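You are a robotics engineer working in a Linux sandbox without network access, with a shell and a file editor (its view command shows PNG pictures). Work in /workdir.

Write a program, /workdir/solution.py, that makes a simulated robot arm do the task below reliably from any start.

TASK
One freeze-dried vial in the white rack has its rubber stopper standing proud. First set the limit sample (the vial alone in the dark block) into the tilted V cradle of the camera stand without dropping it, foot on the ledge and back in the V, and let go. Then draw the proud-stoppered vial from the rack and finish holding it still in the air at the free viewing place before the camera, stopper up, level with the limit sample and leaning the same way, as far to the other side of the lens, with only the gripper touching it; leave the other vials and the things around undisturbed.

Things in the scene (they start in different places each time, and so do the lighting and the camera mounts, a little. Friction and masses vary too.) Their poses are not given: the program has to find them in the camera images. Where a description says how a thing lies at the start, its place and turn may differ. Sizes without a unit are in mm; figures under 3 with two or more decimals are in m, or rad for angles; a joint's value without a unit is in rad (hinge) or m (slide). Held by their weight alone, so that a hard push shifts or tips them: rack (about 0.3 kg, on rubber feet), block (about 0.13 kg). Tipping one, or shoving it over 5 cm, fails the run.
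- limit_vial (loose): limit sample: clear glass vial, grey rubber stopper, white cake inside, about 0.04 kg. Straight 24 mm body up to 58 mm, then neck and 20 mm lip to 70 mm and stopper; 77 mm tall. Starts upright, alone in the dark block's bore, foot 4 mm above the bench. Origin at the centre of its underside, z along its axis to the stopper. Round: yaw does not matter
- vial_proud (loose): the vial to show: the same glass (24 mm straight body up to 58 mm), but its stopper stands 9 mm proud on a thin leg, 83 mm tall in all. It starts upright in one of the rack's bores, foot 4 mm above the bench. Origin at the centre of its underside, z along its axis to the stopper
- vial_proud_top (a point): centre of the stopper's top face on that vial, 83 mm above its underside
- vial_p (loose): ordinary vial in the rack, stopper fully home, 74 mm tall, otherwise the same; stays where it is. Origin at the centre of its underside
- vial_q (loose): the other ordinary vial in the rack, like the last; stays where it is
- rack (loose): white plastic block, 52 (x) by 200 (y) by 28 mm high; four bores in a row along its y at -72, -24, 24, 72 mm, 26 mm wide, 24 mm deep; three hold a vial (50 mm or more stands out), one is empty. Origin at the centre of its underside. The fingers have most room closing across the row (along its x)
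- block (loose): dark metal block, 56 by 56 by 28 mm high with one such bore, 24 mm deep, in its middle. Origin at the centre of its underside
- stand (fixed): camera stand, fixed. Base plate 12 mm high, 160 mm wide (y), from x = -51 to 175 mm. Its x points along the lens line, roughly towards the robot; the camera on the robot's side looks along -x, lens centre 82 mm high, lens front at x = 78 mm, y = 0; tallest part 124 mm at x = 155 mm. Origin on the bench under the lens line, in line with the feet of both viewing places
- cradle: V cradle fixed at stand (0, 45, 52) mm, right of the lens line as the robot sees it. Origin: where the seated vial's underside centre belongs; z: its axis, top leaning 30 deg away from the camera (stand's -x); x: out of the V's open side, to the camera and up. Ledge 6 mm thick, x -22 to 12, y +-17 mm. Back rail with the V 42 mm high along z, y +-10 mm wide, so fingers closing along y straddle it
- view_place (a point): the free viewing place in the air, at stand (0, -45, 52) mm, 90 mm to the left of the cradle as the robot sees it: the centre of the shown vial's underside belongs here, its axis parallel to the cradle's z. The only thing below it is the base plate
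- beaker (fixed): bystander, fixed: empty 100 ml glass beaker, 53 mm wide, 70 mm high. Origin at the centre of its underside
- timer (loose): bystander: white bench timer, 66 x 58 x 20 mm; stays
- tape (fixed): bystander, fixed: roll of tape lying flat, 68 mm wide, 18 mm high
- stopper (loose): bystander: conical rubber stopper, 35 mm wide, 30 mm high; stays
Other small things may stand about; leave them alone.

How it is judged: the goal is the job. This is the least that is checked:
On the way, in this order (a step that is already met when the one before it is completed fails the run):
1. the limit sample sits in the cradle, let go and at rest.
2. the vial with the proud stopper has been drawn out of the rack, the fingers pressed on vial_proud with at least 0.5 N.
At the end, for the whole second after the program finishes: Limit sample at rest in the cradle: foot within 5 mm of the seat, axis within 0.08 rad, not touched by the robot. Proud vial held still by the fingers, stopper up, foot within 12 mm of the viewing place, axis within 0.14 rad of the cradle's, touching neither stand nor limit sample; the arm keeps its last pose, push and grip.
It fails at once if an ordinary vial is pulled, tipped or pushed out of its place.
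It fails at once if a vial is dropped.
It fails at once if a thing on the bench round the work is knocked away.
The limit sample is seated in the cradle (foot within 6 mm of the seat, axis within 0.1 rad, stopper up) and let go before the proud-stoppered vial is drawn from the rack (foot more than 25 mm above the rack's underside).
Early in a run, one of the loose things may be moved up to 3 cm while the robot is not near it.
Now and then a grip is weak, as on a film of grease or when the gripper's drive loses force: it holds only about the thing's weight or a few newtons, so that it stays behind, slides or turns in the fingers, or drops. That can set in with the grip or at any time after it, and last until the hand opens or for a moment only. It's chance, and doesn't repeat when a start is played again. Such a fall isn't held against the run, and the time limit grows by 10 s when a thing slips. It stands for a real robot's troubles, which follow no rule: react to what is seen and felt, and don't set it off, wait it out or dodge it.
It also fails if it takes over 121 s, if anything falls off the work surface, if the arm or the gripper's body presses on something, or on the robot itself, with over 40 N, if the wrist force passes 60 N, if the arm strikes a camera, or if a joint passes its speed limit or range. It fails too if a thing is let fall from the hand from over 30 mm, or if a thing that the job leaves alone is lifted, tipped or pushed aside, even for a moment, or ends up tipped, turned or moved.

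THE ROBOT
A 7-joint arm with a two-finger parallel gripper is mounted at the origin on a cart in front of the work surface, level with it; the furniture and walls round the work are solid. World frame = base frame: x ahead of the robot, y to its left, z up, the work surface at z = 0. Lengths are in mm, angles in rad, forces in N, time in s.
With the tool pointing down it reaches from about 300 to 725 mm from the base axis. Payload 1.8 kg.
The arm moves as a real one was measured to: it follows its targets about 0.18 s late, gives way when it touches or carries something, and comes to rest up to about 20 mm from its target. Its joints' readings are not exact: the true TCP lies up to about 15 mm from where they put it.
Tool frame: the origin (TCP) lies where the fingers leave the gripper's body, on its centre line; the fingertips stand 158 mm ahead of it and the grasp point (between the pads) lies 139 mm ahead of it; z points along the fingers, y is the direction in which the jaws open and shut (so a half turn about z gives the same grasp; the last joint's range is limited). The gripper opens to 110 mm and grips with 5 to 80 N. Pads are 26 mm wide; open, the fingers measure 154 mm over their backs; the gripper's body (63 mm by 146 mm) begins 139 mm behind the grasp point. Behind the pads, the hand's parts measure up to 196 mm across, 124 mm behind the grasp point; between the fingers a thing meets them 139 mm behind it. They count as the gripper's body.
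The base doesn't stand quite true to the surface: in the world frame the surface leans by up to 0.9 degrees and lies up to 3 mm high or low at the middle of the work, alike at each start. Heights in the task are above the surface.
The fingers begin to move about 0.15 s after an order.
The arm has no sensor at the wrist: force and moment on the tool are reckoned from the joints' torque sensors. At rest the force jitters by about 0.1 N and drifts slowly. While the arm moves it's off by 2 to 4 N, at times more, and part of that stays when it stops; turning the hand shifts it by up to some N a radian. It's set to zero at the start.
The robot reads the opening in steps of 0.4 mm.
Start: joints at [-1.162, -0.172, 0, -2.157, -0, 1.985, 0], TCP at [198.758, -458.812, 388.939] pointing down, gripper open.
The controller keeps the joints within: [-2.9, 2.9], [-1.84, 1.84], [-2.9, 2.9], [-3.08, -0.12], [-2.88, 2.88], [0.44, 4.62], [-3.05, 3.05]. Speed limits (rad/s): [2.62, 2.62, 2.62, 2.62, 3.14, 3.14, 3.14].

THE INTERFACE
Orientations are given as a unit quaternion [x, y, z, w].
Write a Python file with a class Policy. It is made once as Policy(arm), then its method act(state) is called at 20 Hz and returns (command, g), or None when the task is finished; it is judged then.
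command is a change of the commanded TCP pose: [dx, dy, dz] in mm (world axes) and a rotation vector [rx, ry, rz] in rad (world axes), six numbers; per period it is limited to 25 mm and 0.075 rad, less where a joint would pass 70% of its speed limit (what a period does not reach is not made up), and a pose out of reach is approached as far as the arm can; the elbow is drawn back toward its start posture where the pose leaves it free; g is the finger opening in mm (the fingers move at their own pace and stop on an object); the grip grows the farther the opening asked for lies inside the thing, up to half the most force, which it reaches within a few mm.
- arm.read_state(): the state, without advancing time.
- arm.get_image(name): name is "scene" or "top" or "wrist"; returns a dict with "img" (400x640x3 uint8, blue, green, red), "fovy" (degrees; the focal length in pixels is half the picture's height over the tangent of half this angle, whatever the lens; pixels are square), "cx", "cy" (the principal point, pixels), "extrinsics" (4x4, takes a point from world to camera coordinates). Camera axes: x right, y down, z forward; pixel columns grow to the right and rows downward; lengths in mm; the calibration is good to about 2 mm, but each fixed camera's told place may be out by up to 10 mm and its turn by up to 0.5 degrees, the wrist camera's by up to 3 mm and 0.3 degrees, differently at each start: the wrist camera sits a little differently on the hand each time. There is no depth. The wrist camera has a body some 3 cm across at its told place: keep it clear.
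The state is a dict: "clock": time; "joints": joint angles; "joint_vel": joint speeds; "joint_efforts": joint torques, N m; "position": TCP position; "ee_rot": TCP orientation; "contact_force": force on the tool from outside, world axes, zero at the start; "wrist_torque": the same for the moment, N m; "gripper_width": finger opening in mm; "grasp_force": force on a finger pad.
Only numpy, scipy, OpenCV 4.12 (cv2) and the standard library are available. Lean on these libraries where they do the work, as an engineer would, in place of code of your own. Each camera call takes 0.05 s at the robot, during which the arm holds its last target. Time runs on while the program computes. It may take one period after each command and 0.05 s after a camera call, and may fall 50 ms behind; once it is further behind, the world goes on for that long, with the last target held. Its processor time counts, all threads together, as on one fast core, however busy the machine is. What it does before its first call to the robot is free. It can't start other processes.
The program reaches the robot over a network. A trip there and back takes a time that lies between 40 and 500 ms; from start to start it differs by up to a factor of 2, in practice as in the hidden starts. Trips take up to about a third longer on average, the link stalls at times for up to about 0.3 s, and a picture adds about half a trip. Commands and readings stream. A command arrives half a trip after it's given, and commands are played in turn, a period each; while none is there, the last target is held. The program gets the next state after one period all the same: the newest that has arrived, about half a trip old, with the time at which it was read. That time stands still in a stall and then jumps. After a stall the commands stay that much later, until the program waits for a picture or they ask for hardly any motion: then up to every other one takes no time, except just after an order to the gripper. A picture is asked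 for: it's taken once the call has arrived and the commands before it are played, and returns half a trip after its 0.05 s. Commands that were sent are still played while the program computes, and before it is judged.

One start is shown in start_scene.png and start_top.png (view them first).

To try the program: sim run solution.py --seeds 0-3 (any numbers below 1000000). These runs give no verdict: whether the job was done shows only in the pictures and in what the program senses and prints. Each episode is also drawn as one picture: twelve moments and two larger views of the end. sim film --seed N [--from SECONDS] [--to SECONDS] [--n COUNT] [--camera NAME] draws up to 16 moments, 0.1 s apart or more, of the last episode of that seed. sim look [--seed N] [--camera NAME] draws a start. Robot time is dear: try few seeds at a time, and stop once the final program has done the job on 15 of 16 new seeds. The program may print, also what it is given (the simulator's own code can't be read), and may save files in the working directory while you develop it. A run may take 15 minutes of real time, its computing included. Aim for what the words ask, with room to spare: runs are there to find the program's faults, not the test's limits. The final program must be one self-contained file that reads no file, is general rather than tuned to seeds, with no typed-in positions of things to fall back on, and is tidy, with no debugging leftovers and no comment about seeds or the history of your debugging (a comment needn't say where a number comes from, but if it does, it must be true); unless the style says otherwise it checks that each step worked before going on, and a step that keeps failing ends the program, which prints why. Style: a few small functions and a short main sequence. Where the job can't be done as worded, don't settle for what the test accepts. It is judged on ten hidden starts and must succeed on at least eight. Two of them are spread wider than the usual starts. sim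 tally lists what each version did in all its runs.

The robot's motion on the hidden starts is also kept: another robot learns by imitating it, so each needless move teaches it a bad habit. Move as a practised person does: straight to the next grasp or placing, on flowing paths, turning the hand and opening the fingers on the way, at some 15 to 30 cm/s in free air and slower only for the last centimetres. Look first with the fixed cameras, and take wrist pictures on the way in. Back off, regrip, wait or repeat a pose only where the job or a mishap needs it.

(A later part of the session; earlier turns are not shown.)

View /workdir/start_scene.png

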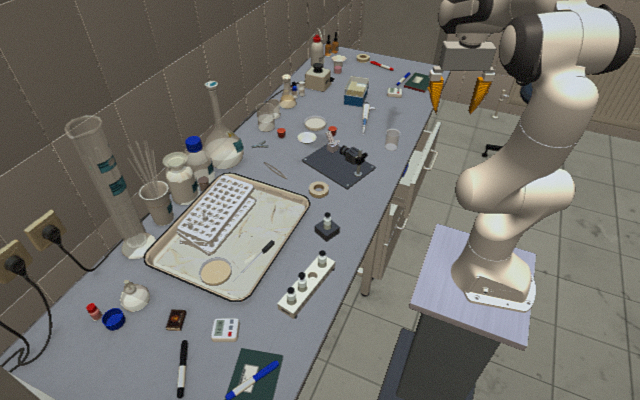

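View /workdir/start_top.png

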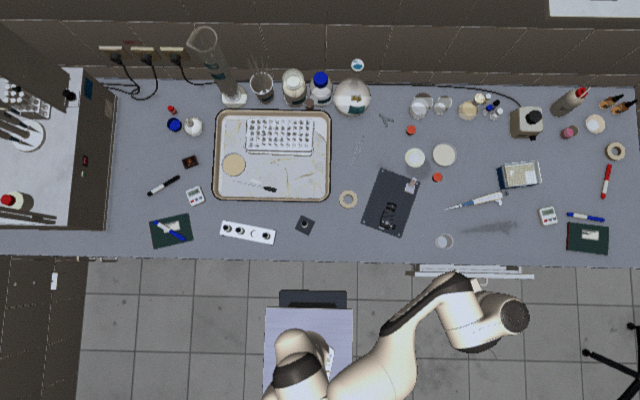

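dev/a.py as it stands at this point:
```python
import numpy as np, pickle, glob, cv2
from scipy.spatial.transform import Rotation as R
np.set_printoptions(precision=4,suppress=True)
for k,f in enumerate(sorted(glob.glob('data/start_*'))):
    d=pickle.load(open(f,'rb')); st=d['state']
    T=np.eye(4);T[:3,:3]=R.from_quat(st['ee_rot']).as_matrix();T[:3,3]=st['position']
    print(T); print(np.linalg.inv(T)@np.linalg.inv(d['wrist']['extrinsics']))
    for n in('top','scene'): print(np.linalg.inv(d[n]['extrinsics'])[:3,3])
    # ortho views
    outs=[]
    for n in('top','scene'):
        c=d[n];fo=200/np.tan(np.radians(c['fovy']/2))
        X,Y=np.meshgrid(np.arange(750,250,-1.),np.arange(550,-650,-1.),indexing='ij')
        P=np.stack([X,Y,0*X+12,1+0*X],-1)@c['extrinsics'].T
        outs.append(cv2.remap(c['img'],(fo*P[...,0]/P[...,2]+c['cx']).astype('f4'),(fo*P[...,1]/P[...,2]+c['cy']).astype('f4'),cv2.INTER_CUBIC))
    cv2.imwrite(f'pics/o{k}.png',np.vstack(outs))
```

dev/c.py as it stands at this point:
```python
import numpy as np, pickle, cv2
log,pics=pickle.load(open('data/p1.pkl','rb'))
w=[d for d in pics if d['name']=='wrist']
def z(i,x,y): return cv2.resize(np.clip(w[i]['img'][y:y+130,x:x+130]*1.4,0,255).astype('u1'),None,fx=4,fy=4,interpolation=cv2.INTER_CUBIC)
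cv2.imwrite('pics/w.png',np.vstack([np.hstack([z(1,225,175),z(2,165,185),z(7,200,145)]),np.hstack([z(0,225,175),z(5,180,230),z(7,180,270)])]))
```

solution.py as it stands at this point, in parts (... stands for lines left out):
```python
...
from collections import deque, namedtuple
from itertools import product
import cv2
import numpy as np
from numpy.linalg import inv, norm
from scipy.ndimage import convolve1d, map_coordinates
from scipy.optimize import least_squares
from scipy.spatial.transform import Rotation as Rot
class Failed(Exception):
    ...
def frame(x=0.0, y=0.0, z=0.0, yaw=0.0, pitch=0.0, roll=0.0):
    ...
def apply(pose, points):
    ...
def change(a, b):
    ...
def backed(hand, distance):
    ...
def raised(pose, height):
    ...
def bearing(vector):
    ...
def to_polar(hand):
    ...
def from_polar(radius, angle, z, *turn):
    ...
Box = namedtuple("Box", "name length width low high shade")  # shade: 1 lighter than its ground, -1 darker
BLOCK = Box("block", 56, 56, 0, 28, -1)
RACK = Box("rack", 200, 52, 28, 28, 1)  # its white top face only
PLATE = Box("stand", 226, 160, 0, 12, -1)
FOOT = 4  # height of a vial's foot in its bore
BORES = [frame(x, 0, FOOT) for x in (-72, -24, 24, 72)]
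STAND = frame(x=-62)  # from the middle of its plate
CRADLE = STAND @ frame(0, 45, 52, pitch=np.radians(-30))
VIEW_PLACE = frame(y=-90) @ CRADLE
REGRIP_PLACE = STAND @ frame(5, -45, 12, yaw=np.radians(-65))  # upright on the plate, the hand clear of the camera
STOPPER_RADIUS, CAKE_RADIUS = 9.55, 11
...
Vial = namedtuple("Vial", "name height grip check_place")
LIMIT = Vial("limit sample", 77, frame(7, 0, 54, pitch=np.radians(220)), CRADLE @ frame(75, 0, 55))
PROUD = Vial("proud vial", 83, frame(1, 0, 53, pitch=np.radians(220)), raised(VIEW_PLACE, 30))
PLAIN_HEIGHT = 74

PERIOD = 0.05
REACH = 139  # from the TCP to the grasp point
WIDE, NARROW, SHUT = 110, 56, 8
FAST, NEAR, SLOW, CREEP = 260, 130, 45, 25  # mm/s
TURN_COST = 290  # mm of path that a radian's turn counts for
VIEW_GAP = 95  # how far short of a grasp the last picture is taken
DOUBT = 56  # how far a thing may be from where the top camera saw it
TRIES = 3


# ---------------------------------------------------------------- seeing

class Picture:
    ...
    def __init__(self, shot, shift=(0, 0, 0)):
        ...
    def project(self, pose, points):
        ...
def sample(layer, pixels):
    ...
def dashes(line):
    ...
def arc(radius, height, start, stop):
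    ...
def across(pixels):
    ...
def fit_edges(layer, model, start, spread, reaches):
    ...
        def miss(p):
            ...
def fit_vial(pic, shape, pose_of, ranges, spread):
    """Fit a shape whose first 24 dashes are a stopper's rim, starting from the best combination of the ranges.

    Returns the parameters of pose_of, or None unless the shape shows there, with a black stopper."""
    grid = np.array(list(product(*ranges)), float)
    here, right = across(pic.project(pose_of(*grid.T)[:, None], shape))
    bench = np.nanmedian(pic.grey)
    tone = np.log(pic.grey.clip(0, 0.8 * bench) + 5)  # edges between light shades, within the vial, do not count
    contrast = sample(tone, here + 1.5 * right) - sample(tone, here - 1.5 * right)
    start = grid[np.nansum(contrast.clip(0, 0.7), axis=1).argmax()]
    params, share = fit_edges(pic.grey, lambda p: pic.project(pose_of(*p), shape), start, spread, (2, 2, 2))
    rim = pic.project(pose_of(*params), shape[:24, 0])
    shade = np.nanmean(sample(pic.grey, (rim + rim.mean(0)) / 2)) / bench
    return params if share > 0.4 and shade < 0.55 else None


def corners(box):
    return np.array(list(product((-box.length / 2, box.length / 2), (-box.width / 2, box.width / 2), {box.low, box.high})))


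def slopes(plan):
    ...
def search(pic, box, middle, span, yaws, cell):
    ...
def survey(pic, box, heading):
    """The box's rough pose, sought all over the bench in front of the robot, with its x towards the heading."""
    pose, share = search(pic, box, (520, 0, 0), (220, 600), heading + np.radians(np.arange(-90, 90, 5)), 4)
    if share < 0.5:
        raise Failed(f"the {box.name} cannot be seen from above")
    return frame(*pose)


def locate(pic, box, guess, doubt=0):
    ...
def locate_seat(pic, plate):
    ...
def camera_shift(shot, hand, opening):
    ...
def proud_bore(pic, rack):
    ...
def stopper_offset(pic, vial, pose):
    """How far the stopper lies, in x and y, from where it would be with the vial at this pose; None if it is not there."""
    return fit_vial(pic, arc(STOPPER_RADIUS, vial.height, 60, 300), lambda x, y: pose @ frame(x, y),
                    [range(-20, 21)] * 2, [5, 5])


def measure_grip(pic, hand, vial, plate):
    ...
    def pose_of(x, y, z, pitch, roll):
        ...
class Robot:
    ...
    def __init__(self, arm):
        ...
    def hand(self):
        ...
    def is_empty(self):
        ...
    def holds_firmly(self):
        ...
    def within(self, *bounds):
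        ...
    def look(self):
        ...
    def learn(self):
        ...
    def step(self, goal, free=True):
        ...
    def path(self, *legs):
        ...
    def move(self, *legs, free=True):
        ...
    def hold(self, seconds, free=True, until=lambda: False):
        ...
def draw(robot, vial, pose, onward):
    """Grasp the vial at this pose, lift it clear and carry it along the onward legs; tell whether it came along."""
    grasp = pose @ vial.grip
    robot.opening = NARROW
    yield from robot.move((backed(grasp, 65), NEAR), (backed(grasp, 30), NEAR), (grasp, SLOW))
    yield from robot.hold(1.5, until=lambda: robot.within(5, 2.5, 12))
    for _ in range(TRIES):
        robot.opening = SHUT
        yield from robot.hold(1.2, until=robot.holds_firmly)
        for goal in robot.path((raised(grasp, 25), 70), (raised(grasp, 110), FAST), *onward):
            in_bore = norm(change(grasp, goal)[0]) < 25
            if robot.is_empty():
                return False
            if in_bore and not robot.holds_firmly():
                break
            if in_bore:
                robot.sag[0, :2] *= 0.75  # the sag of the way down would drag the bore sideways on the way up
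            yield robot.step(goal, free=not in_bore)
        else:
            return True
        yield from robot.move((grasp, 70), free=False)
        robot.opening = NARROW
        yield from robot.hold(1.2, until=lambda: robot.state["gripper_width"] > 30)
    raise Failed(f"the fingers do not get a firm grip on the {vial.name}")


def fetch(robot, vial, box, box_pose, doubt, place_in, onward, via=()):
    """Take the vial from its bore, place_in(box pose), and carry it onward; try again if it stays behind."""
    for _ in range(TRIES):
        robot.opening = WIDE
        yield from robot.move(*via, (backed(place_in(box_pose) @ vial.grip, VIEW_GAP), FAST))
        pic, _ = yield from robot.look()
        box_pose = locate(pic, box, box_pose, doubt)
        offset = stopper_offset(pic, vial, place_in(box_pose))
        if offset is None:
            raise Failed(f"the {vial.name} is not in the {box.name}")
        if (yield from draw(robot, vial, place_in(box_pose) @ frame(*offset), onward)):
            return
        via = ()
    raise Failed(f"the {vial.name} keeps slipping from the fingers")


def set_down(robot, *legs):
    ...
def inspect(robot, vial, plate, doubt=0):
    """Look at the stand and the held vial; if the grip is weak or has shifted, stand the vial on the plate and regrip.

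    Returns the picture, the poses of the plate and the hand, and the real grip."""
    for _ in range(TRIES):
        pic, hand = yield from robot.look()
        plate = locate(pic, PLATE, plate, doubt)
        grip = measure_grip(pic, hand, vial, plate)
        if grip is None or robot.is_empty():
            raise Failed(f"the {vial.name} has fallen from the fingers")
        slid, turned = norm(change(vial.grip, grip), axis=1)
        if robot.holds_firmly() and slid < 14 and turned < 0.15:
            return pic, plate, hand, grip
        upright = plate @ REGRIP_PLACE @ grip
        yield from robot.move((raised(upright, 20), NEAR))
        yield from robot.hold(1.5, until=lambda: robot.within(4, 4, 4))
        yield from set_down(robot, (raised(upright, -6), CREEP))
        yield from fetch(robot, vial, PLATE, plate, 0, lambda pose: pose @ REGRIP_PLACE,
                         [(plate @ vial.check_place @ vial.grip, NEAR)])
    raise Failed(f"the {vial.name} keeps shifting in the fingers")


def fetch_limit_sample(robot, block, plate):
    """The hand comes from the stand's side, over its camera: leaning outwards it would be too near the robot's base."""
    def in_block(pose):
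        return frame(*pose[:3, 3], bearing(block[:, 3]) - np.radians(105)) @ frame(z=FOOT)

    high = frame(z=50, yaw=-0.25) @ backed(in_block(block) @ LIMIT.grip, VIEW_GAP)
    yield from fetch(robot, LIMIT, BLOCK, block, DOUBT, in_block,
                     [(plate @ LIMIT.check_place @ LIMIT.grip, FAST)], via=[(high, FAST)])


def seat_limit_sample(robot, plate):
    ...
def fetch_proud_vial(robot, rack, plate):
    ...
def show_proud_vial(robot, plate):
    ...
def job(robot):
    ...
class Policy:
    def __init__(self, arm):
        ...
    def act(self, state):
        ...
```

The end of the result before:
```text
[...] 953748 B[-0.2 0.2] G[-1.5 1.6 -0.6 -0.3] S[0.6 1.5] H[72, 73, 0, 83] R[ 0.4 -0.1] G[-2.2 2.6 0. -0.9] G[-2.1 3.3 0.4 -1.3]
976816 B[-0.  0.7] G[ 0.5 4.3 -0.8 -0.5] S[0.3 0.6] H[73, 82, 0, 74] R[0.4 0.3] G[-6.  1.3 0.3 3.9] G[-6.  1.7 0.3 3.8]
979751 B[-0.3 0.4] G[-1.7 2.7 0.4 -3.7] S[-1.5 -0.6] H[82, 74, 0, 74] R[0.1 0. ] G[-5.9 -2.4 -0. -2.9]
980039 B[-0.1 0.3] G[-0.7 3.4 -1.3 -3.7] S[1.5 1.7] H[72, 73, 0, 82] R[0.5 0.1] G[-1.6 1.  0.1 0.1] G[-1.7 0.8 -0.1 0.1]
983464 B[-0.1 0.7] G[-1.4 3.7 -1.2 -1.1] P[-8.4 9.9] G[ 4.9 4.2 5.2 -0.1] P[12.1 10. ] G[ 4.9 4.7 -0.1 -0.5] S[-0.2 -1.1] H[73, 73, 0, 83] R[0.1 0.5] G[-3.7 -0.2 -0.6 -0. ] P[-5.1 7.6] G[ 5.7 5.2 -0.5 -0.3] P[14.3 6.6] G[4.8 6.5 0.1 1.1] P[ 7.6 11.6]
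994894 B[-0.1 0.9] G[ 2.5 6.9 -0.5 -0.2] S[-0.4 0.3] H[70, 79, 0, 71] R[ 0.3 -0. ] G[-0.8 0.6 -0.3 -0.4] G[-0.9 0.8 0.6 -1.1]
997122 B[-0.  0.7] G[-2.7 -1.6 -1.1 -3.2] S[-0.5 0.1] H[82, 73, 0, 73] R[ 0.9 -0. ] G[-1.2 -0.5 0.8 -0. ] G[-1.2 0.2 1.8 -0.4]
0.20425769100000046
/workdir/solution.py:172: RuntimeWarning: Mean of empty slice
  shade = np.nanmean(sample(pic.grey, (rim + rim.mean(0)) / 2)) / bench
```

```bash
cd /workdir; python3 - <<'E'
s=open('solution.py').read()
s=s.replace("np.nanmean(sample(pic.grey, (rim + rim.mean(0)) / 2)) / bench","np.median(np.nan_to_num(sample(pic.grey, (rim + rim.mean(0)) / 2) / bench, nan=1))").replace("DOUBT = 56","DOUBT = 65")
open('solution.py','w').write(s)
E
mkdir -p data/tops; for s in $(seq 100 159); do f=$(sim look --seed $s --camera top | awk '{print $2}'); mv $f data/tops/$s.png; done
cat > dev/tops.py <<'E'
import sys,glob; sys.path.insert(0,'.')
from solution import *
import pickle
np.set_printoptions(precision=2,suppress=True,linewidth=200)
d=pickle.load(open(sorted(glob.glob('data/start_*'))[0],'rb'))['top'];A=[];ims=[]
for f in sorted(glob.glob('data/tops/*.png')):
    pic=Picture(dict(d,img=cv2.imread(f)));row=[];im=pic.colour.copy()
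    for b,h in((BLOCK,0),(RACK,-np.pi/2),(PLATE,np.pi)):
        y=h+np.radians(np.arange(-90,90,5));p,s=search(pic,b,(520,0,0),(220,600),y,4)
        hull=cv2.convexHull(np.int32(pic.project(frame(*p),corners(b))));cv2.polylines(im,[hull],True,(0,0,255))
        keep=pic.scene.copy();cv2.fillConvexPoly(pic.scene,hull,np.nan);cv2.polylines(pic.scene,[hull],True,np.nan,5)
        p2,s2=search(pic,b,(520,0,0),(220,600),y,4);pic.scene=keep;row+=[p[0],p[1],p[3],s,s2]
    A.append(row);ims.append(im[140:280,170:490])
A=np.array(A);print(A.min(0));print(A.max(0));print('margin',[(A[:,i]-A[:,i+1]).min() for i in(3,8,13)])
cv2.imwrite('pics/w.png',np.vstack([np.hstack(ims[i:i+6]) for i in range(0,60,6)]))
E
python3 dev/tops.py
```

View /workdir/pics/w.png

```text
[ 380.   -156.     -1.57    0.79    0.55  360.     72.     -1.92    0.73    0.47  424.   -376.      2.44    0.55    0.36]
[ 464.    112.     -0.09    0.9     0.63  452.    316.     -1.13    0.9     0.68  532.   -176.      2.88    0.86    0.45]
margin [np.float64(0.19794398546218872), np.float64(0.06633573770523071), np.float64(0.12499576807022095)]
```

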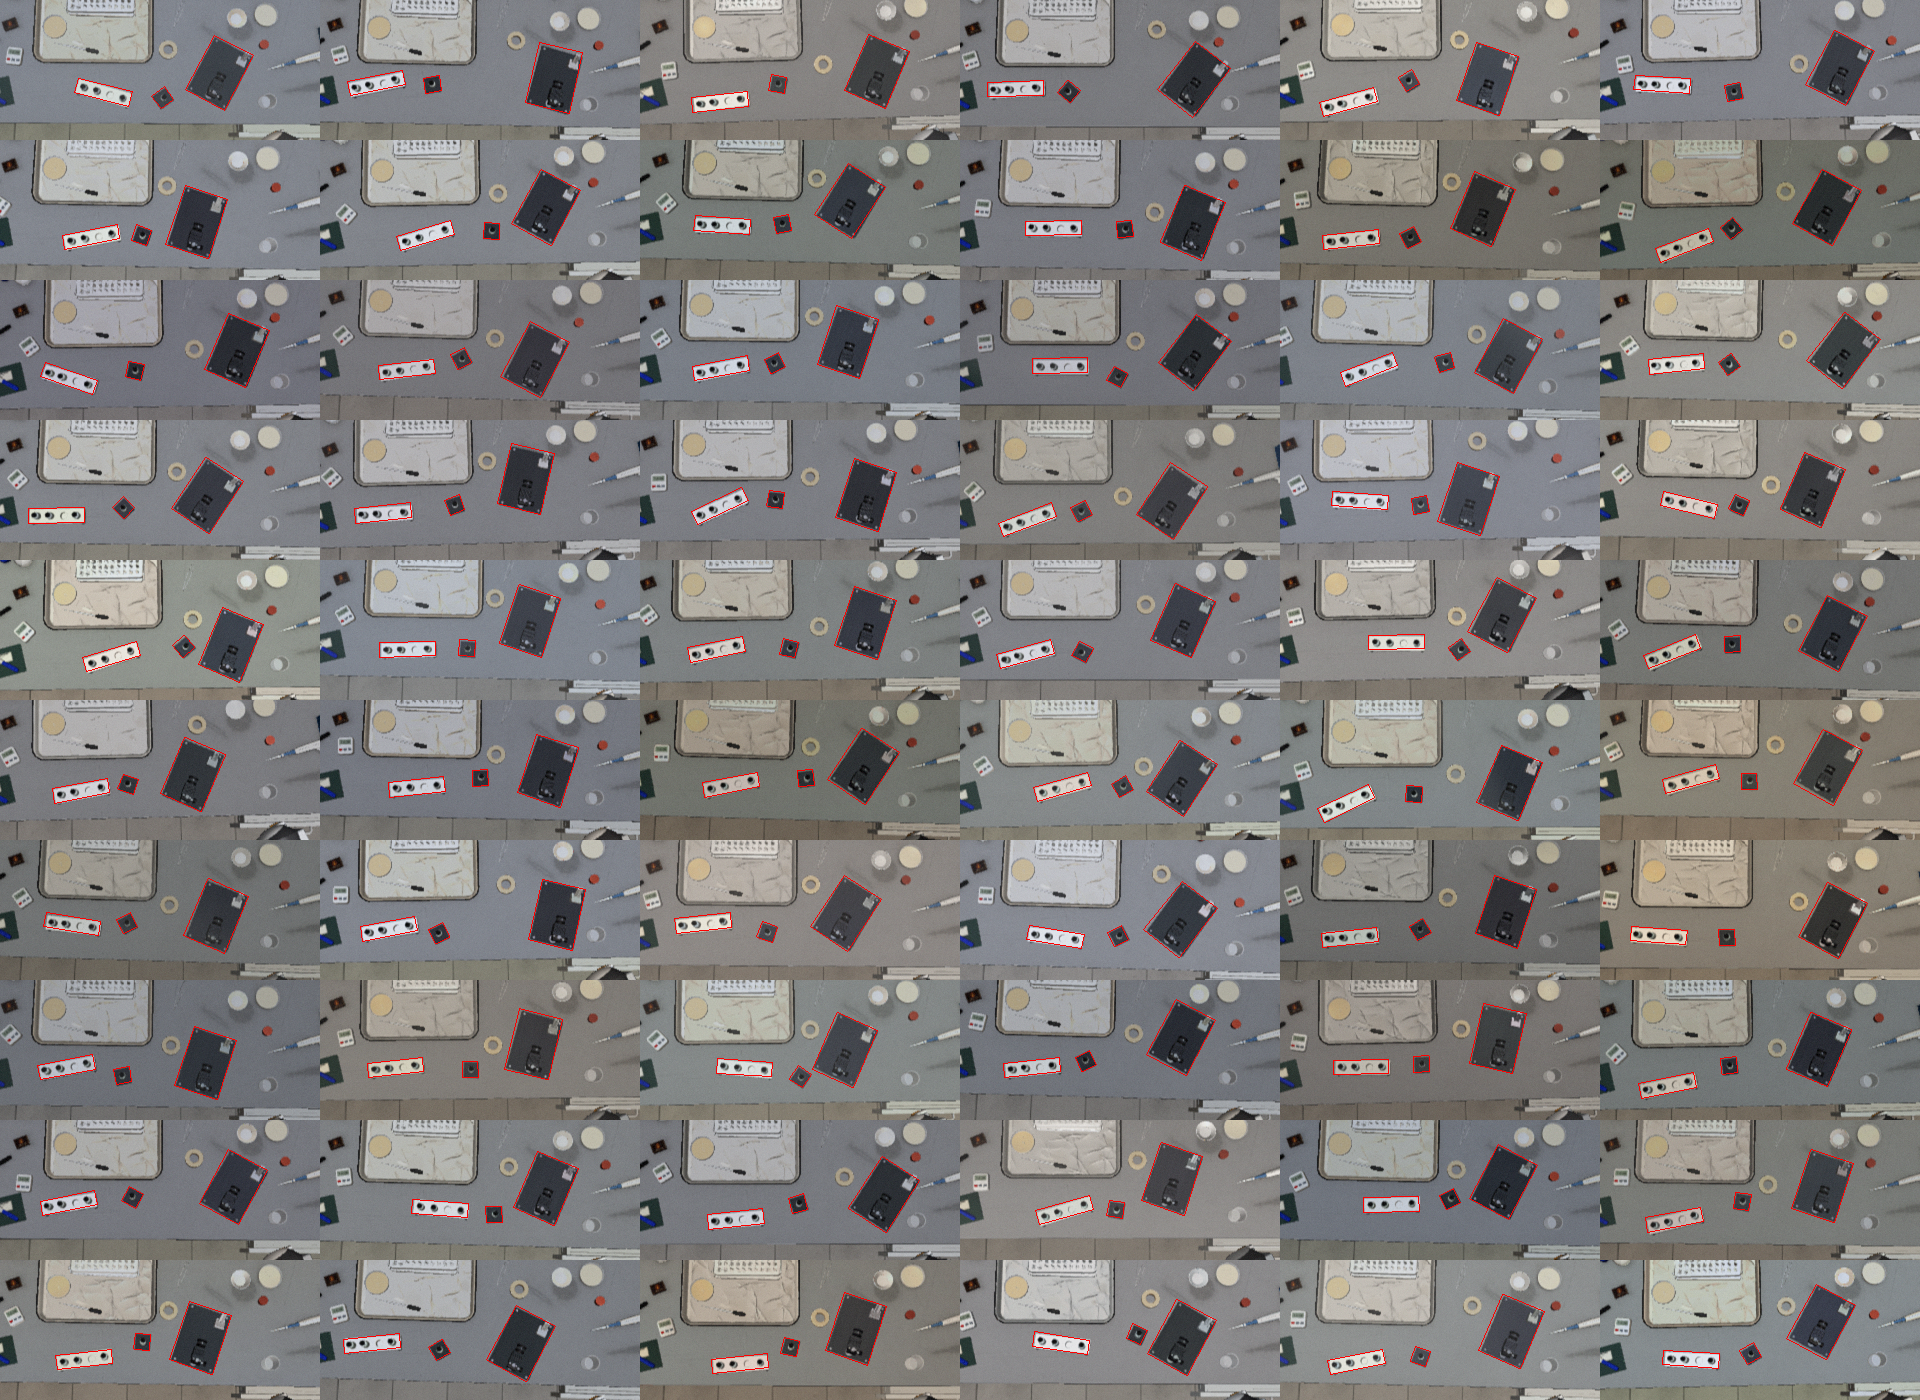

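```bash
cd /workdir; python3 - <<'E'
s=open('solution.py').read()
def rep(a,b):
    global s
    assert s.count(a)==1,(a,s.count(a)); s=s.replace(a,b)
rep("    pose, share = search(pic, box, (520, 0, 0), (220, 600), heading + np.radians(np.arange(-90, 90, 5)), 4)","    yaws = heading + np.arange(-np.pi / 2, np.pi / 2, 12 / box.length)\n    pose, share = search(pic, box, (510, 0, 0), (210, 560), yaws, 4)")
rep("frame(z=50, yaw=-0.25)","frame(z=75, yaw=-0.15)")
rep("raised(grasp, 110)","raised(grasp, 120)")
rep('''"""Take the vial from its bore, place_in(box pose), and carry it onward; try again if it stays behind."""''','''"""Look at the vial standing at place_in(box pose), take it and carry it onward; try again if it stays behind."""''')
rep('''f"the {vial.name} is not in the {box.name}"''','''f"the {vial.name} is not at its place on the {box.name}; it may have fallen"''')
rep('''    """The hand comes from the stand's side, over its camera: leaning outwards it would be too near the robot's base."""''','''    """Come in high over the stand's camera and lean the hand sideways, which keeps the wrist away from the base."""''')
rep('''    """How far the stopper lies, in x and y, from where it would be with the vial at this pose; None if it is not there."""''','''    """The stopper's x and y offset from where a vial at this pose would have it; None if it is not there."""''')
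rep('''    return np.array(list(product((-box.length / 2, box.length / 2), (-box.width / 2, box.width / 2), {box.low, box.high})))''','''    x, y = box.length / 2, box.width / 2
    return np.array(list(product((-x, x), (-y, y), {box.low, box.high})))''')
rep('''    """Look at the stand and the held vial; if the grip is weak or has shifted, stand the vial on the plate and regrip.''','''    """Look at the stand and the held vial; if the grip is weak or has shifted, set it on the plate and regrip.''')
open('solution.py','w').write(s)
s=open('dev/tops.py').read().replace("h+np.radians(np.arange(-90,90,5))","h+np.arange(-np.pi/2,np.pi/2,12/b.length)").replace("(520,0,0),(220,600)","(510,0,0),(210,560)")
open('dev/tops.py','w').write(s)
E
python3 dev/tops.py; awk 'length>120{print FILENAME": "FNR}' solution.py; cat solution.py
```

```text
[ 382.   -156.     -1.57    0.8     0.55  362.     72.     -1.88    0.74    0.47  422.   -376.      2.47    0.58    0.36]
[ 462.    112.      1.43    0.91    0.64  450.    316.     -1.16    0.9     0.66  530.   -176.      2.9     0.86    0.46]
margin [np.float64(0.18757414817810059), np.float64(0.12935268878936768), np.float64(0.15655070543289185)]
"""Seat the limit sample in the cradle, then show the proud-stoppered vial beside it.

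Poses are 4x4 matrices in mm. The hand's frame is the tool frame moved to the grasp point.
A vial's frame has its origin at the foot, z towards the stopper and x towards the hand.
A grip is the hand's pose in the vial's frame.
"""
from collections import deque, namedtuple
from itertools import product

import cv2
import numpy as np
from numpy.linalg import inv, norm
from scipy.ndimage import convolve1d, map_coordinates
from scipy.optimize import least_squares
from scipy.spatial.transform import Rotation as Rot


class Failed(Exception):
    """A step did not work; the text says why."""


# ---------------------------------------------------------------- poses

def frame(x=0.0, y=0.0, z=0.0, yaw=0.0, pitch=0.0, roll=0.0):
    """A pose, or a stack of poses if given arrays."""
    values = np.stack(np.broadcast_arrays(x, y, z, yaw, pitch, roll), -1)
    pose = np.tile(np.eye(4), values.shape[:-1] + (1, 1))
    pose[..., :3, :3] = Rot.from_euler("ZYX", values[..., 3:]).as_matrix()
    pose[..., :3, 3] = values[..., :3]
    return pose


def apply(pose, points):
    return points @ pose[..., :3, :3].swapaxes(-1, -2) + pose[..., None, :3, 3]


def change(a, b):
    """The shift and the rotation vector, in world axes, that take pose a to pose b."""
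    return np.array([b[:3, 3] - a[:3, 3], Rot.from_matrix(b[:3, :3] @ a[:3, :3].T).as_rotvec()])


def backed(hand, distance):
    return hand @ frame(z=-distance)


def raised(pose, height):
    return frame(z=height) @ pose


def bearing(vector):
    return np.arctan2(vector[1], vector[0])


def to_polar(hand):
    place, turn = hand[:3, 3], Rot.from_matrix(hand[:3, :3] * [1, -1, -1])
    return np.r_[norm(place[:2]), bearing(place), place[2], turn.as_euler("ZYX")]


def from_polar(radius, angle, z, *turn):
    return frame(radius * np.cos(angle), radius * np.sin(angle), z, *turn) * [1, -1, -1, 1]


# ---------------------------------------------------------------- the things and the robot

Box = namedtuple("Box", "name length width low high shade")  # shade: 1 lighter than its ground, -1 darker
BLOCK = Box("block", 56, 56, 0, 28, -1)
RACK = Box("rack", 200, 52, 28, 28, 1)  # its white top face only
PLATE = Box("stand", 226, 160, 0, 12, -1)
FOOT = 4  # height of a vial's foot in its bore
BORES = [frame(x, 0, FOOT) for x in (-72, -24, 24, 72)]
STAND = frame(x=-62)  # from the middle of its plate
CRADLE = STAND @ frame(0, 45, 52, pitch=np.radians(-30))
VIEW_PLACE = frame(y=-90) @ CRADLE
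REGRIP_PLACE = STAND @ frame(5, -45, 12, yaw=np.radians(-65))  # upright on the plate, the hand clear of the camera
STOPPER_RADIUS, CAKE_RADIUS = 9.55, 11

# The hand leans 40 degrees on the vial, so it is nearly upright, and within reach, at the stand.
# On the limit sample it sits further back, which keeps the fingertips off the cradle's rail.
# Its check place is on the way in to the stand, where the wrist camera sees both the vial and the plate.
Vial = namedtuple("Vial", "name height grip check_place")
LIMIT = Vial("limit sample", 77, frame(7, 0, 54, pitch=np.radians(220)), CRADLE @ frame(75, 0, 55))
PROUD = Vial("proud vial", 83, frame(1, 0, 53, pitch=np.radians(220)), raised(VIEW_PLACE, 30))
PLAIN_HEIGHT = 74

PERIOD = 0.05
REACH = 139  # from the TCP to the grasp point
WIDE, NARROW, SHUT = 110, 56, 8
FAST, NEAR, SLOW, CREEP = 260, 130, 45, 25  # mm/s
TURN_COST = 290  # mm of path that a radian's turn counts for
VIEW_GAP = 95  # how far short of a grasp the last picture is taken
DOUBT = 65  # how far a thing may be from where the top camera saw it
TRIES = 3


# ---------------------------------------------------------------- seeing

class Picture:
    """A calibrated picture in grey; its scene layer is NaN where the orange fingers hide the view."""

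    def __init__(self, shot, shift=(0, 0, 0)):
        self.colour = shot["img"]
        self.focal = self.colour.shape[0] / 2 / np.tan(np.radians(shot["fovy"]) / 2)
        self.centre = np.array([shot["cx"], shot["cy"]])
        self.extrinsics = frame(*shift) @ shot["extrinsics"]
        hsv = cv2.cvtColor(cv2.blur(self.colour, (3, 3)), cv2.COLOR_BGR2HSV)
        fingers = cv2.dilate(cv2.inRange(hsv, (8, 150, 20), (28, 255, 255)), np.ones((5, 5)))
        self.grey = cv2.cvtColor(np.float32(self.colour), cv2.COLOR_BGR2GRAY)
        self.scene = np.where(fingers, np.nan, self.grey)

    def project(self, pose, points):
        seen = apply(self.extrinsics @ pose, points)
        return self.focal * seen[..., :2] / seen[..., 2:] + self.centre


def sample(layer, pixels):
    return map_coordinates(layer, [pixels[..., 1], pixels[..., 0]], order=1, cval=np.nan)


def dashes(line):
    """Points every 2 mm along a polyline, each paired with a point just ahead of it."""
    return np.array([(a + (b - a) * s / norm(b - a), a + (b - a) * (s + 0.1) / norm(b - a))
                     for a, b in zip(line, line[1:]) for s in np.arange(2, norm(b - a) - 1, 2)])


def arc(radius, height, start, stop):
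    """Dashes along a circle about z, between two angles in degrees."""
    angles = np.radians(np.linspace(start, stop, 24)[:, None] + [0, np.sign(stop - start)])
    return np.dstack([radius * np.cos(angles), radius * np.sin(angles), np.full(angles.shape, height)])


def across(pixels):
    """Where projected dashes lie, and the unit steps to their right."""
    along = pixels[..., 1, :] - pixels[..., 0, :]
    return pixels[..., 0, :], along[..., ::-1] * [-1, 1] / norm(along, axis=-1, keepdims=True)


def fit_edges(layer, model, start, spread, reaches):
    """Fit parameters so that the projected dashes, model(parameters), lie on edges that are lighter to their right.

    Returns the parameters and the share of the dashes that met an edge."""
    params = start = np.array(start, float)
    for reach in reaches:
        here, right = across(model(params))
        steps = np.arange(-reach - 1, reach + 1.1, 0.5)
        profile = sample(layer, here[:, None] + steps[:, None] * right[:, None])
        rise = np.nan_to_num(profile[:, 2:] - profile[:, :-2])
        peak = rise[:, 1:-1].argmax(1) + 1
        a, b, c = (rise[np.arange(len(peak)), peak + k] for k in (-1, 0, 1))
        seen = (b > 3) & (b >= np.maximum(a, c)) & (a * c != 0)
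        offset = steps[peak + 1] + 0.25 * (a - c) / np.minimum(a - 2 * b + c, -1e-6)

        def miss(p):
            return (((model(p)[:, 0] - here) * right).sum(1) - offset)[seen]

        params = least_squares(lambda p: np.r_[miss(p), (p - start) / spread], params,
                               loss="cauchy", f_scale=reach / 4, x_scale=spread, xtol=1e-4).x
    return params, np.sum(abs(miss(params)) < 1) / len(seen)


def fit_vial(pic, shape, pose_of, ranges, spread):
    """Fit a shape whose first 24 dashes are a stopper's rim, starting from the best combination of the ranges.

    Returns the parameters of pose_of, or None unless the shape shows there, with a black stopper."""
    grid = np.array(list(product(*ranges)), float)
    here, right = across(pic.project(pose_of(*grid.T)[:, None], shape))
    bench = np.nanmedian(pic.grey)
    tone = np.log(pic.grey.clip(0, 0.8 * bench) + 5)  # edges between light shades, within the vial, do not count
    contrast = sample(tone, here + 1.5 * right) - sample(tone, here - 1.5 * right)
    start = grid[np.nansum(contrast.clip(0, 0.7), axis=1).argmax()]
    params, share = fit_edges(pic.grey, lambda p: pic.project(pose_of(*p), shape), start, spread, (2, 2, 2))
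    rim = pic.project(pose_of(*params), shape[:24, 0])
    shade = np.median(np.nan_to_num(sample(pic.grey, (rim + rim.mean(0)) / 2) / bench, nan=1))
    return params if share > 0.4 and shade < 0.55 else None


def corners(box):
    x, y = box.length / 2, box.width / 2
    return np.array(list(product((-x, x), (-y, y), {box.low, box.high})))


def slopes(plan):
    return np.dstack([cv2.Sobel(np.float32(plan), -1, 1, 0), cv2.Sobel(np.float32(plan), -1, 0, 1)])


def search(pic, box, middle, span, yaws, cell):
    """Slide the box's outline over a plan view; return the best (x, y, z, yaw) and the share that matched."""
    half = int((np.hypot(box.length, box.width) / 2 + 30) / cell)
    x, y = np.meshgrid(*[m + cell * np.arange(-half - s // cell, half + s // cell + 1) for m, s in zip(middle, span)])
    level, eye = middle[2] + box.high, inv(pic.extrinsics)[:3, 3]
    plan = sample(pic.scene, pic.project(frame(z=level), np.dstack([x, y, 0 * x])))
    field = np.nan_to_num(slopes(box.shade * np.log(plan + 10)))
    field /= np.maximum(norm(field, axis=2, keepdims=True), 0.4)
    matches = []
    for yaw in yaws:
        rays = apply(frame(*middle, yaw), corners(box)) - eye
        flat = (eye + rays * (level - eye[2]) / rays[:, 2:] - middle)[:, :2] / cell + half
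        blank = np.zeros((2 * half + 1, 2 * half + 1), np.uint8)
        rim = slopes(cv2.fillConvexPoly(blank, cv2.convexHull(np.int32(flat * 16)), 255, cv2.LINE_AA, 4))
        _, score, _, (i, j) = cv2.minMaxLoc(cv2.matchTemplate(field, rim / norm(rim, axis=2).sum(), cv2.TM_CCORR))
        matches.append((np.array([x[0, i + half], y[j + half, 0], middle[2], yaw]), score))
    return max(matches, key=lambda match: match[1])


def survey(pic, box, heading):
    """The box's rough pose, sought all over the bench in front of the robot, with its x towards the heading."""
    yaws = heading + np.arange(-np.pi / 2, np.pi / 2, 12 / box.length)
    pose, share = search(pic, box, (510, 0, 0), (210, 560), yaws, 4)
    if share < 0.5:
        raise Failed(f"the {box.name} cannot be seen from above")
    return frame(*pose)


def locate(pic, box, guess, doubt=0):
    """The box's exact pose, from a wrist picture; it is first sought within doubt mm of the guess."""
    rough = np.r_[guess[:3, 3], bearing(guess[:, 0])]
    if doubt:
        rough, _ = search(pic, box, rough[:3], (doubt, doubt), rough[3] + np.radians(np.arange(-24, 25, 4)), 2.5)
    hull = cv2.convexHull(np.float32(pic.project(frame(*rough), corners(box))), returnPoints=False)[::box.shade, 0]
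    outline = dashes(corners(box)[[*hull, hull[0]]])
    pose, share = fit_edges(pic.scene, lambda p: pic.project(frame(*p), outline), rough, [10, 10, 8, 0.1], (8, 4, 2))
    if share < 0.15:
        raise Failed(f"the wrist camera does not find the {box.name}")
    return frame(*pose)


def locate_seat(pic, plate):
    """The cradle's pose: from the plate's, set right sideways by the edges of the ledge."""
    side = np.array([(12, -17, 0), (-14, -17, 0)])
    edges = np.vstack([dashes(side), dashes(side[::-1] * [1, -1, 1])])
    shift, _ = fit_edges(pic.scene, lambda p: pic.project(plate @ CRADLE @ frame(0, *p), edges), [0], [2], (3, 2))
    return plate @ CRADLE @ frame(0, *shift)


def camera_shift(shot, hand, opening):
    """How far the wrist camera is off its told place, from where it sees the fingers' inner edges."""
    pic = Picture(shot)
    pad = np.array([(12, opening / 2, 19), (-13, opening / 2, 19), (-13, opening / 2, -30)])
    edges = np.vstack([dashes(pad), dashes(pad[::-1] * [1, -1, 1])])
    shift, share = fit_edges(np.float32(pic.colour[..., 0]),
                             lambda p: pic.project(frame(*p @ pic.extrinsics[:3, :3]) @ hand, edges),
                             (0, 0, 0), [2, 2, 2], (9, 4, 2))
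    if share < 0.5:
        raise Failed("the wrist camera does not see the fingers")
    return shift


def proud_bore(pic, rack):
    """The bore whose vial is tallest."""
    fits = [fit_vial(pic, arc(STOPPER_RADIUS, 0, 80, 280), lambda y, z: rack @ bore @ frame(0, y, z),
                     [range(-2, 3), range(68, 90)], [2, 10]) for bore in BORES]
    heights = [0 if fit is None else fit[1] for fit in fits]
    second, tallest = sorted(heights)[-2:]
    if tallest < max(second, PLAIN_HEIGHT - 2) + 4:
        raise Failed("no stopper in the rack stands proud")
    return BORES[np.argmax(heights)]


def stopper_offset(pic, vial, pose):
    """The stopper's x and y offset from where a vial at this pose would have it; None if it is not there."""
    return fit_vial(pic, arc(STOPPER_RADIUS, vial.height, 60, 300), lambda x, y: pose @ frame(x, y),
                    [range(-20, 21)] * 2, [5, 5])


def measure_grip(pic, hand, vial, plate):
    """How the vial really lies in the fingers, from its stopper and its foot; None if it is not there."""
    def pose_of(x, y, z, pitch, roll):
        return hand @ inv(vial.grip) @ frame(x, y, 45, 0, pitch, roll) @ frame(z=z - 45)

    plate_edge = cv2.convexHull(np.int32(pic.project(plate, corners(PLATE)).round()))
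    cv2.polylines(pic.grey, [plate_edge], True, np.nan, 2)  # or it may pass for the stopper's rim
    shape = np.vstack([arc(STOPPER_RADIUS, vial.height, 55, 305), arc(CAKE_RADIUS, 1, 50, -50)])
    ranges = [range(-7, 8, 3), [0], range(-27, 10, 3), np.arange(-0.12, 0.58, 0.03), [-0.04, 0, 0.04]]
    params = fit_vial(pic, shape, pose_of, ranges, [2, 1, 5, 0.1, 0.02])
    return None if params is None else inv(pose_of(*params)) @ hand


# ---------------------------------------------------------------- moving

class Robot:
    """The hand and its camera. Methods that take time are generators of (command, opening).

    Friction and gravity leave the soft arm some millimetres off its target. This sag is learnt
    by comparing the readings with the targets sent a lag earlier, and is taken off each new target."""

    def __init__(self, arm):
        self.arm = arm
        self.state = arm.read_state()
        self.goal = self.target = self.hand()
        self.opening = WIDE
        self.sag = np.zeros((2, 3))
        self.lag = 11.0  # periods
        self.sent = deque([self.target] * 30, maxlen=30)
        self.clock = self.state["clock"]
        shot = arm.get_image("wrist")
        self.mount = shot["extrinsics"] @ self.hand()
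        self.shift = camera_shift(shot, self.hand(), self.state["gripper_width"])

    def hand(self):
        tool = frame(*self.state["position"])
        tool[:3, :3] = Rot.from_quat(self.state["ee_rot"]).as_matrix()
        return tool @ frame(z=REACH)

    def is_empty(self):
        return self.state["gripper_width"] < 13 and self.state["grasp_force"] < 5

    def holds_firmly(self):
        """Whether the fingers press on a vial's body, which squeezes into the pads."""
        return 17.5 < self.state["gripper_width"] < 26 and self.state["grasp_force"] > 15

    def within(self, *bounds):
        """Whether the hand is within these distances of its goal, along its own axes."""
        return all(abs((inv(self.goal) @ self.hand())[:3, 3]) < bounds)

    def look(self):
        """A wrist picture, and the hand's pose when it was taken."""
        yield from self.hold(0.15)  # the arm is still braking, which would blur it
        shot = self.arm.get_image("wrist")
        self.sent.extend([self.target] * 30)
        self.state = self.arm.read_state()
        self.clock = self.state["clock"]
        return Picture(shot, self.shift), inv(shot["extrinsics"]) @ self.mount

    def learn(self):
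        hand, lag = self.hand(), round(self.lag)
        way = change(self.sent[-lag - 4], self.sent[-lag + 4])
        speed, turning = norm(way, axis=1) / (8 * PERIOD)
        if speed > 150:
            misses = [norm(target[:3, 3] + self.sag[0] - hand[:3, 3]) for target in self.sent]
            self.lag += 0.15 * (np.clip(len(misses) - np.argmin(misses), 5, 24) - self.lag)
        news = change(self.sent[-lag], hand) - self.sag
        along = way[0] / (norm(way[0]) + 1e-6)
        news[0] -= along * (along @ news[0]) * speed ** 2 / (speed ** 2 + CREEP ** 2)  # mostly timing, when fast
        self.sag += 0.2 * news / (1 + (speed / NEAR) ** 4 + (turning / 0.15) ** 2)

    def step(self, goal, free=True):
        """One period towards the goal; the sag is only learnt from fresh readings of a hand that touches nothing."""
        if free and self.state["clock"] > self.clock:
            self.learn()
        self.clock = self.state["clock"]
        target = frame(*goal[:3, 3] - self.sag[0])
        target[:3, :3] = Rot.from_rotvec(-self.sag[1]).as_matrix() @ goal[:3, :3]
        command = change(backed(self.target, REACH), backed(target, REACH)).ravel()
        self.goal, self.target = goal, target
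        self.sent.append(target)
        return command, self.opening

    def path(self, *legs):
        """Goals, a period apart, through (pose, speed) legs, swinging about the base and rounding the corners."""
        poses, times = [self.goal], [0]
        for pose, speed in legs:
            distance, turn = norm(change(poses[-1], pose), axis=1)
            poses.append(pose)
            times.append(times[-1] + max(distance, turn * TURN_COST, 0.1) / speed)
        ticks = np.arange(-3 * PERIOD, times[-1] + 5 * PERIOD, PERIOD)
        track = np.array([np.interp(ticks, times, values) for values in zip(*map(to_polar, poses))])
        return from_polar(*convolve1d(track, np.hanning(11) / 5, mode="nearest"))

    def move(self, *legs, free=True):
        for goal in self.path(*legs):
            yield self.step(goal, free)

    def hold(self, seconds, free=True, until=lambda: False):
        for _ in range(round(seconds / PERIOD)):
            if until():
                break
            yield self.step(self.goal, free)


# ---------------------------------------------------------------- the job

def draw(robot, vial, pose, onward):
    """Grasp the vial at this pose, lift it clear and carry it along the onward legs; tell whether it came along."""
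    grasp = pose @ vial.grip
    robot.opening = NARROW
    yield from robot.move((backed(grasp, 65), NEAR), (backed(grasp, 30), NEAR), (grasp, SLOW))
    yield from robot.hold(1.5, until=lambda: robot.within(5, 2.5, 12))
    for _ in range(TRIES):
        robot.opening = SHUT
        yield from robot.hold(1.2, until=robot.holds_firmly)
        for goal in robot.path((raised(grasp, 25), 70), (raised(grasp, 120), FAST), *onward):
            in_bore = norm(change(grasp, goal)[0]) < 25
            if robot.is_empty():
                return False
            if in_bore and not robot.holds_firmly():
                break
            if in_bore:
                robot.sag[0, :2] *= 0.75  # the sag of the way down would drag the bore sideways on the way up
            yield robot.step(goal, free=not in_bore)
        else:
            return True
        yield from robot.move((grasp, 70), free=False)
        robot.opening = NARROW
        yield from robot.hold(1.2, until=lambda: robot.state["gripper_width"] > 30)
    raise Failed(f"the fingers do not get a firm grip on the {vial.name}")


def fetch(robot, vial, box, box_pose, doubt, place_in, onward, via=()):
    """Look at the vial standing at place_in(box pose), take it and carry it onward; try again if it stays behind."""
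    for _ in range(TRIES):
        robot.opening = WIDE
        yield from robot.move(*via, (backed(place_in(box_pose) @ vial.grip, VIEW_GAP), FAST))
        pic, _ = yield from robot.look()
        box_pose = locate(pic, box, box_pose, doubt)
        offset = stopper_offset(pic, vial, place_in(box_pose))
        if offset is None:
            raise Failed(f"the {vial.name} is not at its place on the {box.name}; it may have fallen")
        if (yield from draw(robot, vial, place_in(box_pose) @ frame(*offset), onward)):
            return
        via = ()
    raise Failed(f"the {vial.name} keeps slipping from the fingers")


def set_down(robot, *legs):
    """Follow the legs, the last of which presses the vial on to its support, and let go."""
    for goal in robot.path(*legs):
        yield robot.step(goal, free=goal[2, 3] > legs[-1][0][2, 3] + 5)
    yield from robot.hold(0.1, free=False)
    robot.opening = NARROW
    yield from robot.hold(0.35, free=False)


def inspect(robot, vial, plate, doubt=0):
    """Look at the stand and the held vial; if the grip is weak or has shifted, set it on the plate and regrip.

    Returns the picture, the poses of the plate and the hand, and the real grip."""
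    for _ in range(TRIES):
        pic, hand = yield from robot.look()
        plate = locate(pic, PLATE, plate, doubt)
        grip = measure_grip(pic, hand, vial, plate)
        if grip is None or robot.is_empty():
            raise Failed(f"the {vial.name} has fallen from the fingers")
        slid, turned = norm(change(vial.grip, grip), axis=1)
        if robot.holds_firmly() and slid < 14 and turned < 0.15:
            return pic, plate, hand, grip
        upright = plate @ REGRIP_PLACE @ grip
        yield from robot.move((raised(upright, 20), NEAR))
        yield from robot.hold(1.5, until=lambda: robot.within(4, 4, 4))
        yield from set_down(robot, (raised(upright, -6), CREEP))
        yield from fetch(robot, vial, PLATE, plate, 0, lambda pose: pose @ REGRIP_PLACE,
                         [(plate @ vial.check_place @ vial.grip, NEAR)])
    raise Failed(f"the {vial.name} keeps shifting in the fingers")


def fetch_limit_sample(robot, block, plate):
    """Come in high over the stand's camera and lean the hand sideways, which keeps the wrist away from the base."""
    def in_block(pose):
        return frame(*pose[:3, 3], bearing(block[:, 3]) - np.radians(105)) @ frame(z=FOOT)

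    high = frame(z=75, yaw=-0.15) @ backed(in_block(block) @ LIMIT.grip, VIEW_GAP)
    yield from fetch(robot, LIMIT, BLOCK, block, DOUBT, in_block,
                     [(plate @ LIMIT.check_place @ LIMIT.grip, FAST)], via=[(high, FAST)])


def seat_limit_sample(robot, plate):
    """Creep into the V, press down on the ledge, let go and check from above; returns the plate's exact pose."""
    for _ in range(TRIES):
        pic, plate, _, grip = yield from inspect(robot, LIMIT, plate, DOUBT)
        seat = locate_seat(pic, plate)
        near, touching, pressed = (seat @ frame(x, 0, z) @ grip for x, z in ((28, 25), (1.5, 4.5), (-1, -10)))
        yield from set_down(robot, (near, NEAR), (touching, CREEP), (pressed, CREEP))
        yield from robot.move((backed(seat @ grip, 75), NEAR), free=False)
        pic, _ = yield from robot.look()
        plate = locate(pic, PLATE, plate)
        seat = locate_seat(pic, plate)
        offset = stopper_offset(pic, LIMIT, seat)
        if offset is None:
            raise Failed("the limit sample is not in the cradle after letting go")
        if norm(offset) < 2.7:
            return plate
        onward = [(plate @ LIMIT.check_place @ LIMIT.grip, NEAR)]
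        if not (yield from draw(robot, LIMIT, seat @ frame(*offset), onward)):
            raise Failed("the limit sample sits askew and slipped when taken up again")
    raise Failed("the limit sample does not sit straight in the cradle")


def fetch_proud_vial(robot, rack, plate):
    """Look along the row on the way in, then take the tallest vial with the fingers across the row."""
    robot.opening = WIDE
    yield from robot.move((backed(rack @ frame(48, 0, FOOT) @ PROUD.grip, 150), FAST))
    pic, _ = yield from robot.look()
    rack = locate(pic, RACK, rack, DOUBT)
    bore = proud_bore(pic, rack)
    check = plate @ PROUD.check_place @ PROUD.grip
    yield from fetch(robot, PROUD, RACK, rack, 0, lambda pose: pose @ bore,
                     [(frame(z=45, yaw=0.12) @ check, FAST), (check, NEAR)])


def show_proud_vial(robot, plate):
    """Bring the vial to the viewing place, until a picture shows it there."""
    for _ in range(2 * TRIES):
        _, plate, hand, grip = yield from inspect(robot, PROUD, plate)
        off = inv(plate @ VIEW_PLACE) @ hand @ inv(grip)
        if norm(off[:3, 3]) < 6 and off[2, 2] > np.cos(0.07):
            return
        yield from robot.move((plate @ VIEW_PLACE @ grip, SLOW))
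        yield from robot.hold(2.5, until=lambda: robot.within(2.5, 2.5, 2.5))
    raise Failed("the proud vial does not come to rest at the viewing place")


def job(robot):
    top = Picture(robot.arm.get_image("top"))
    block, rack, plate = survey(top, BLOCK, 0), survey(top, RACK, -np.pi / 2), survey(top, PLATE, np.pi)
    yield from fetch_limit_sample(robot, block, plate)
    plate = yield from seat_limit_sample(robot, plate)
    yield from fetch_proud_vial(robot, rack, plate)
    yield from show_proud_vial(robot, plate)


class Policy:
    def __init__(self, arm):
        cv2.setNumThreads(1)
        self.robot = Robot(arm)
        self.steps = job(self.robot)

    def act(self, state):
        self.robot.state = state
        try:
            return next(self.steps, None)
        except Failed as reason:
            print("Stopped:", reason)
            return None
```

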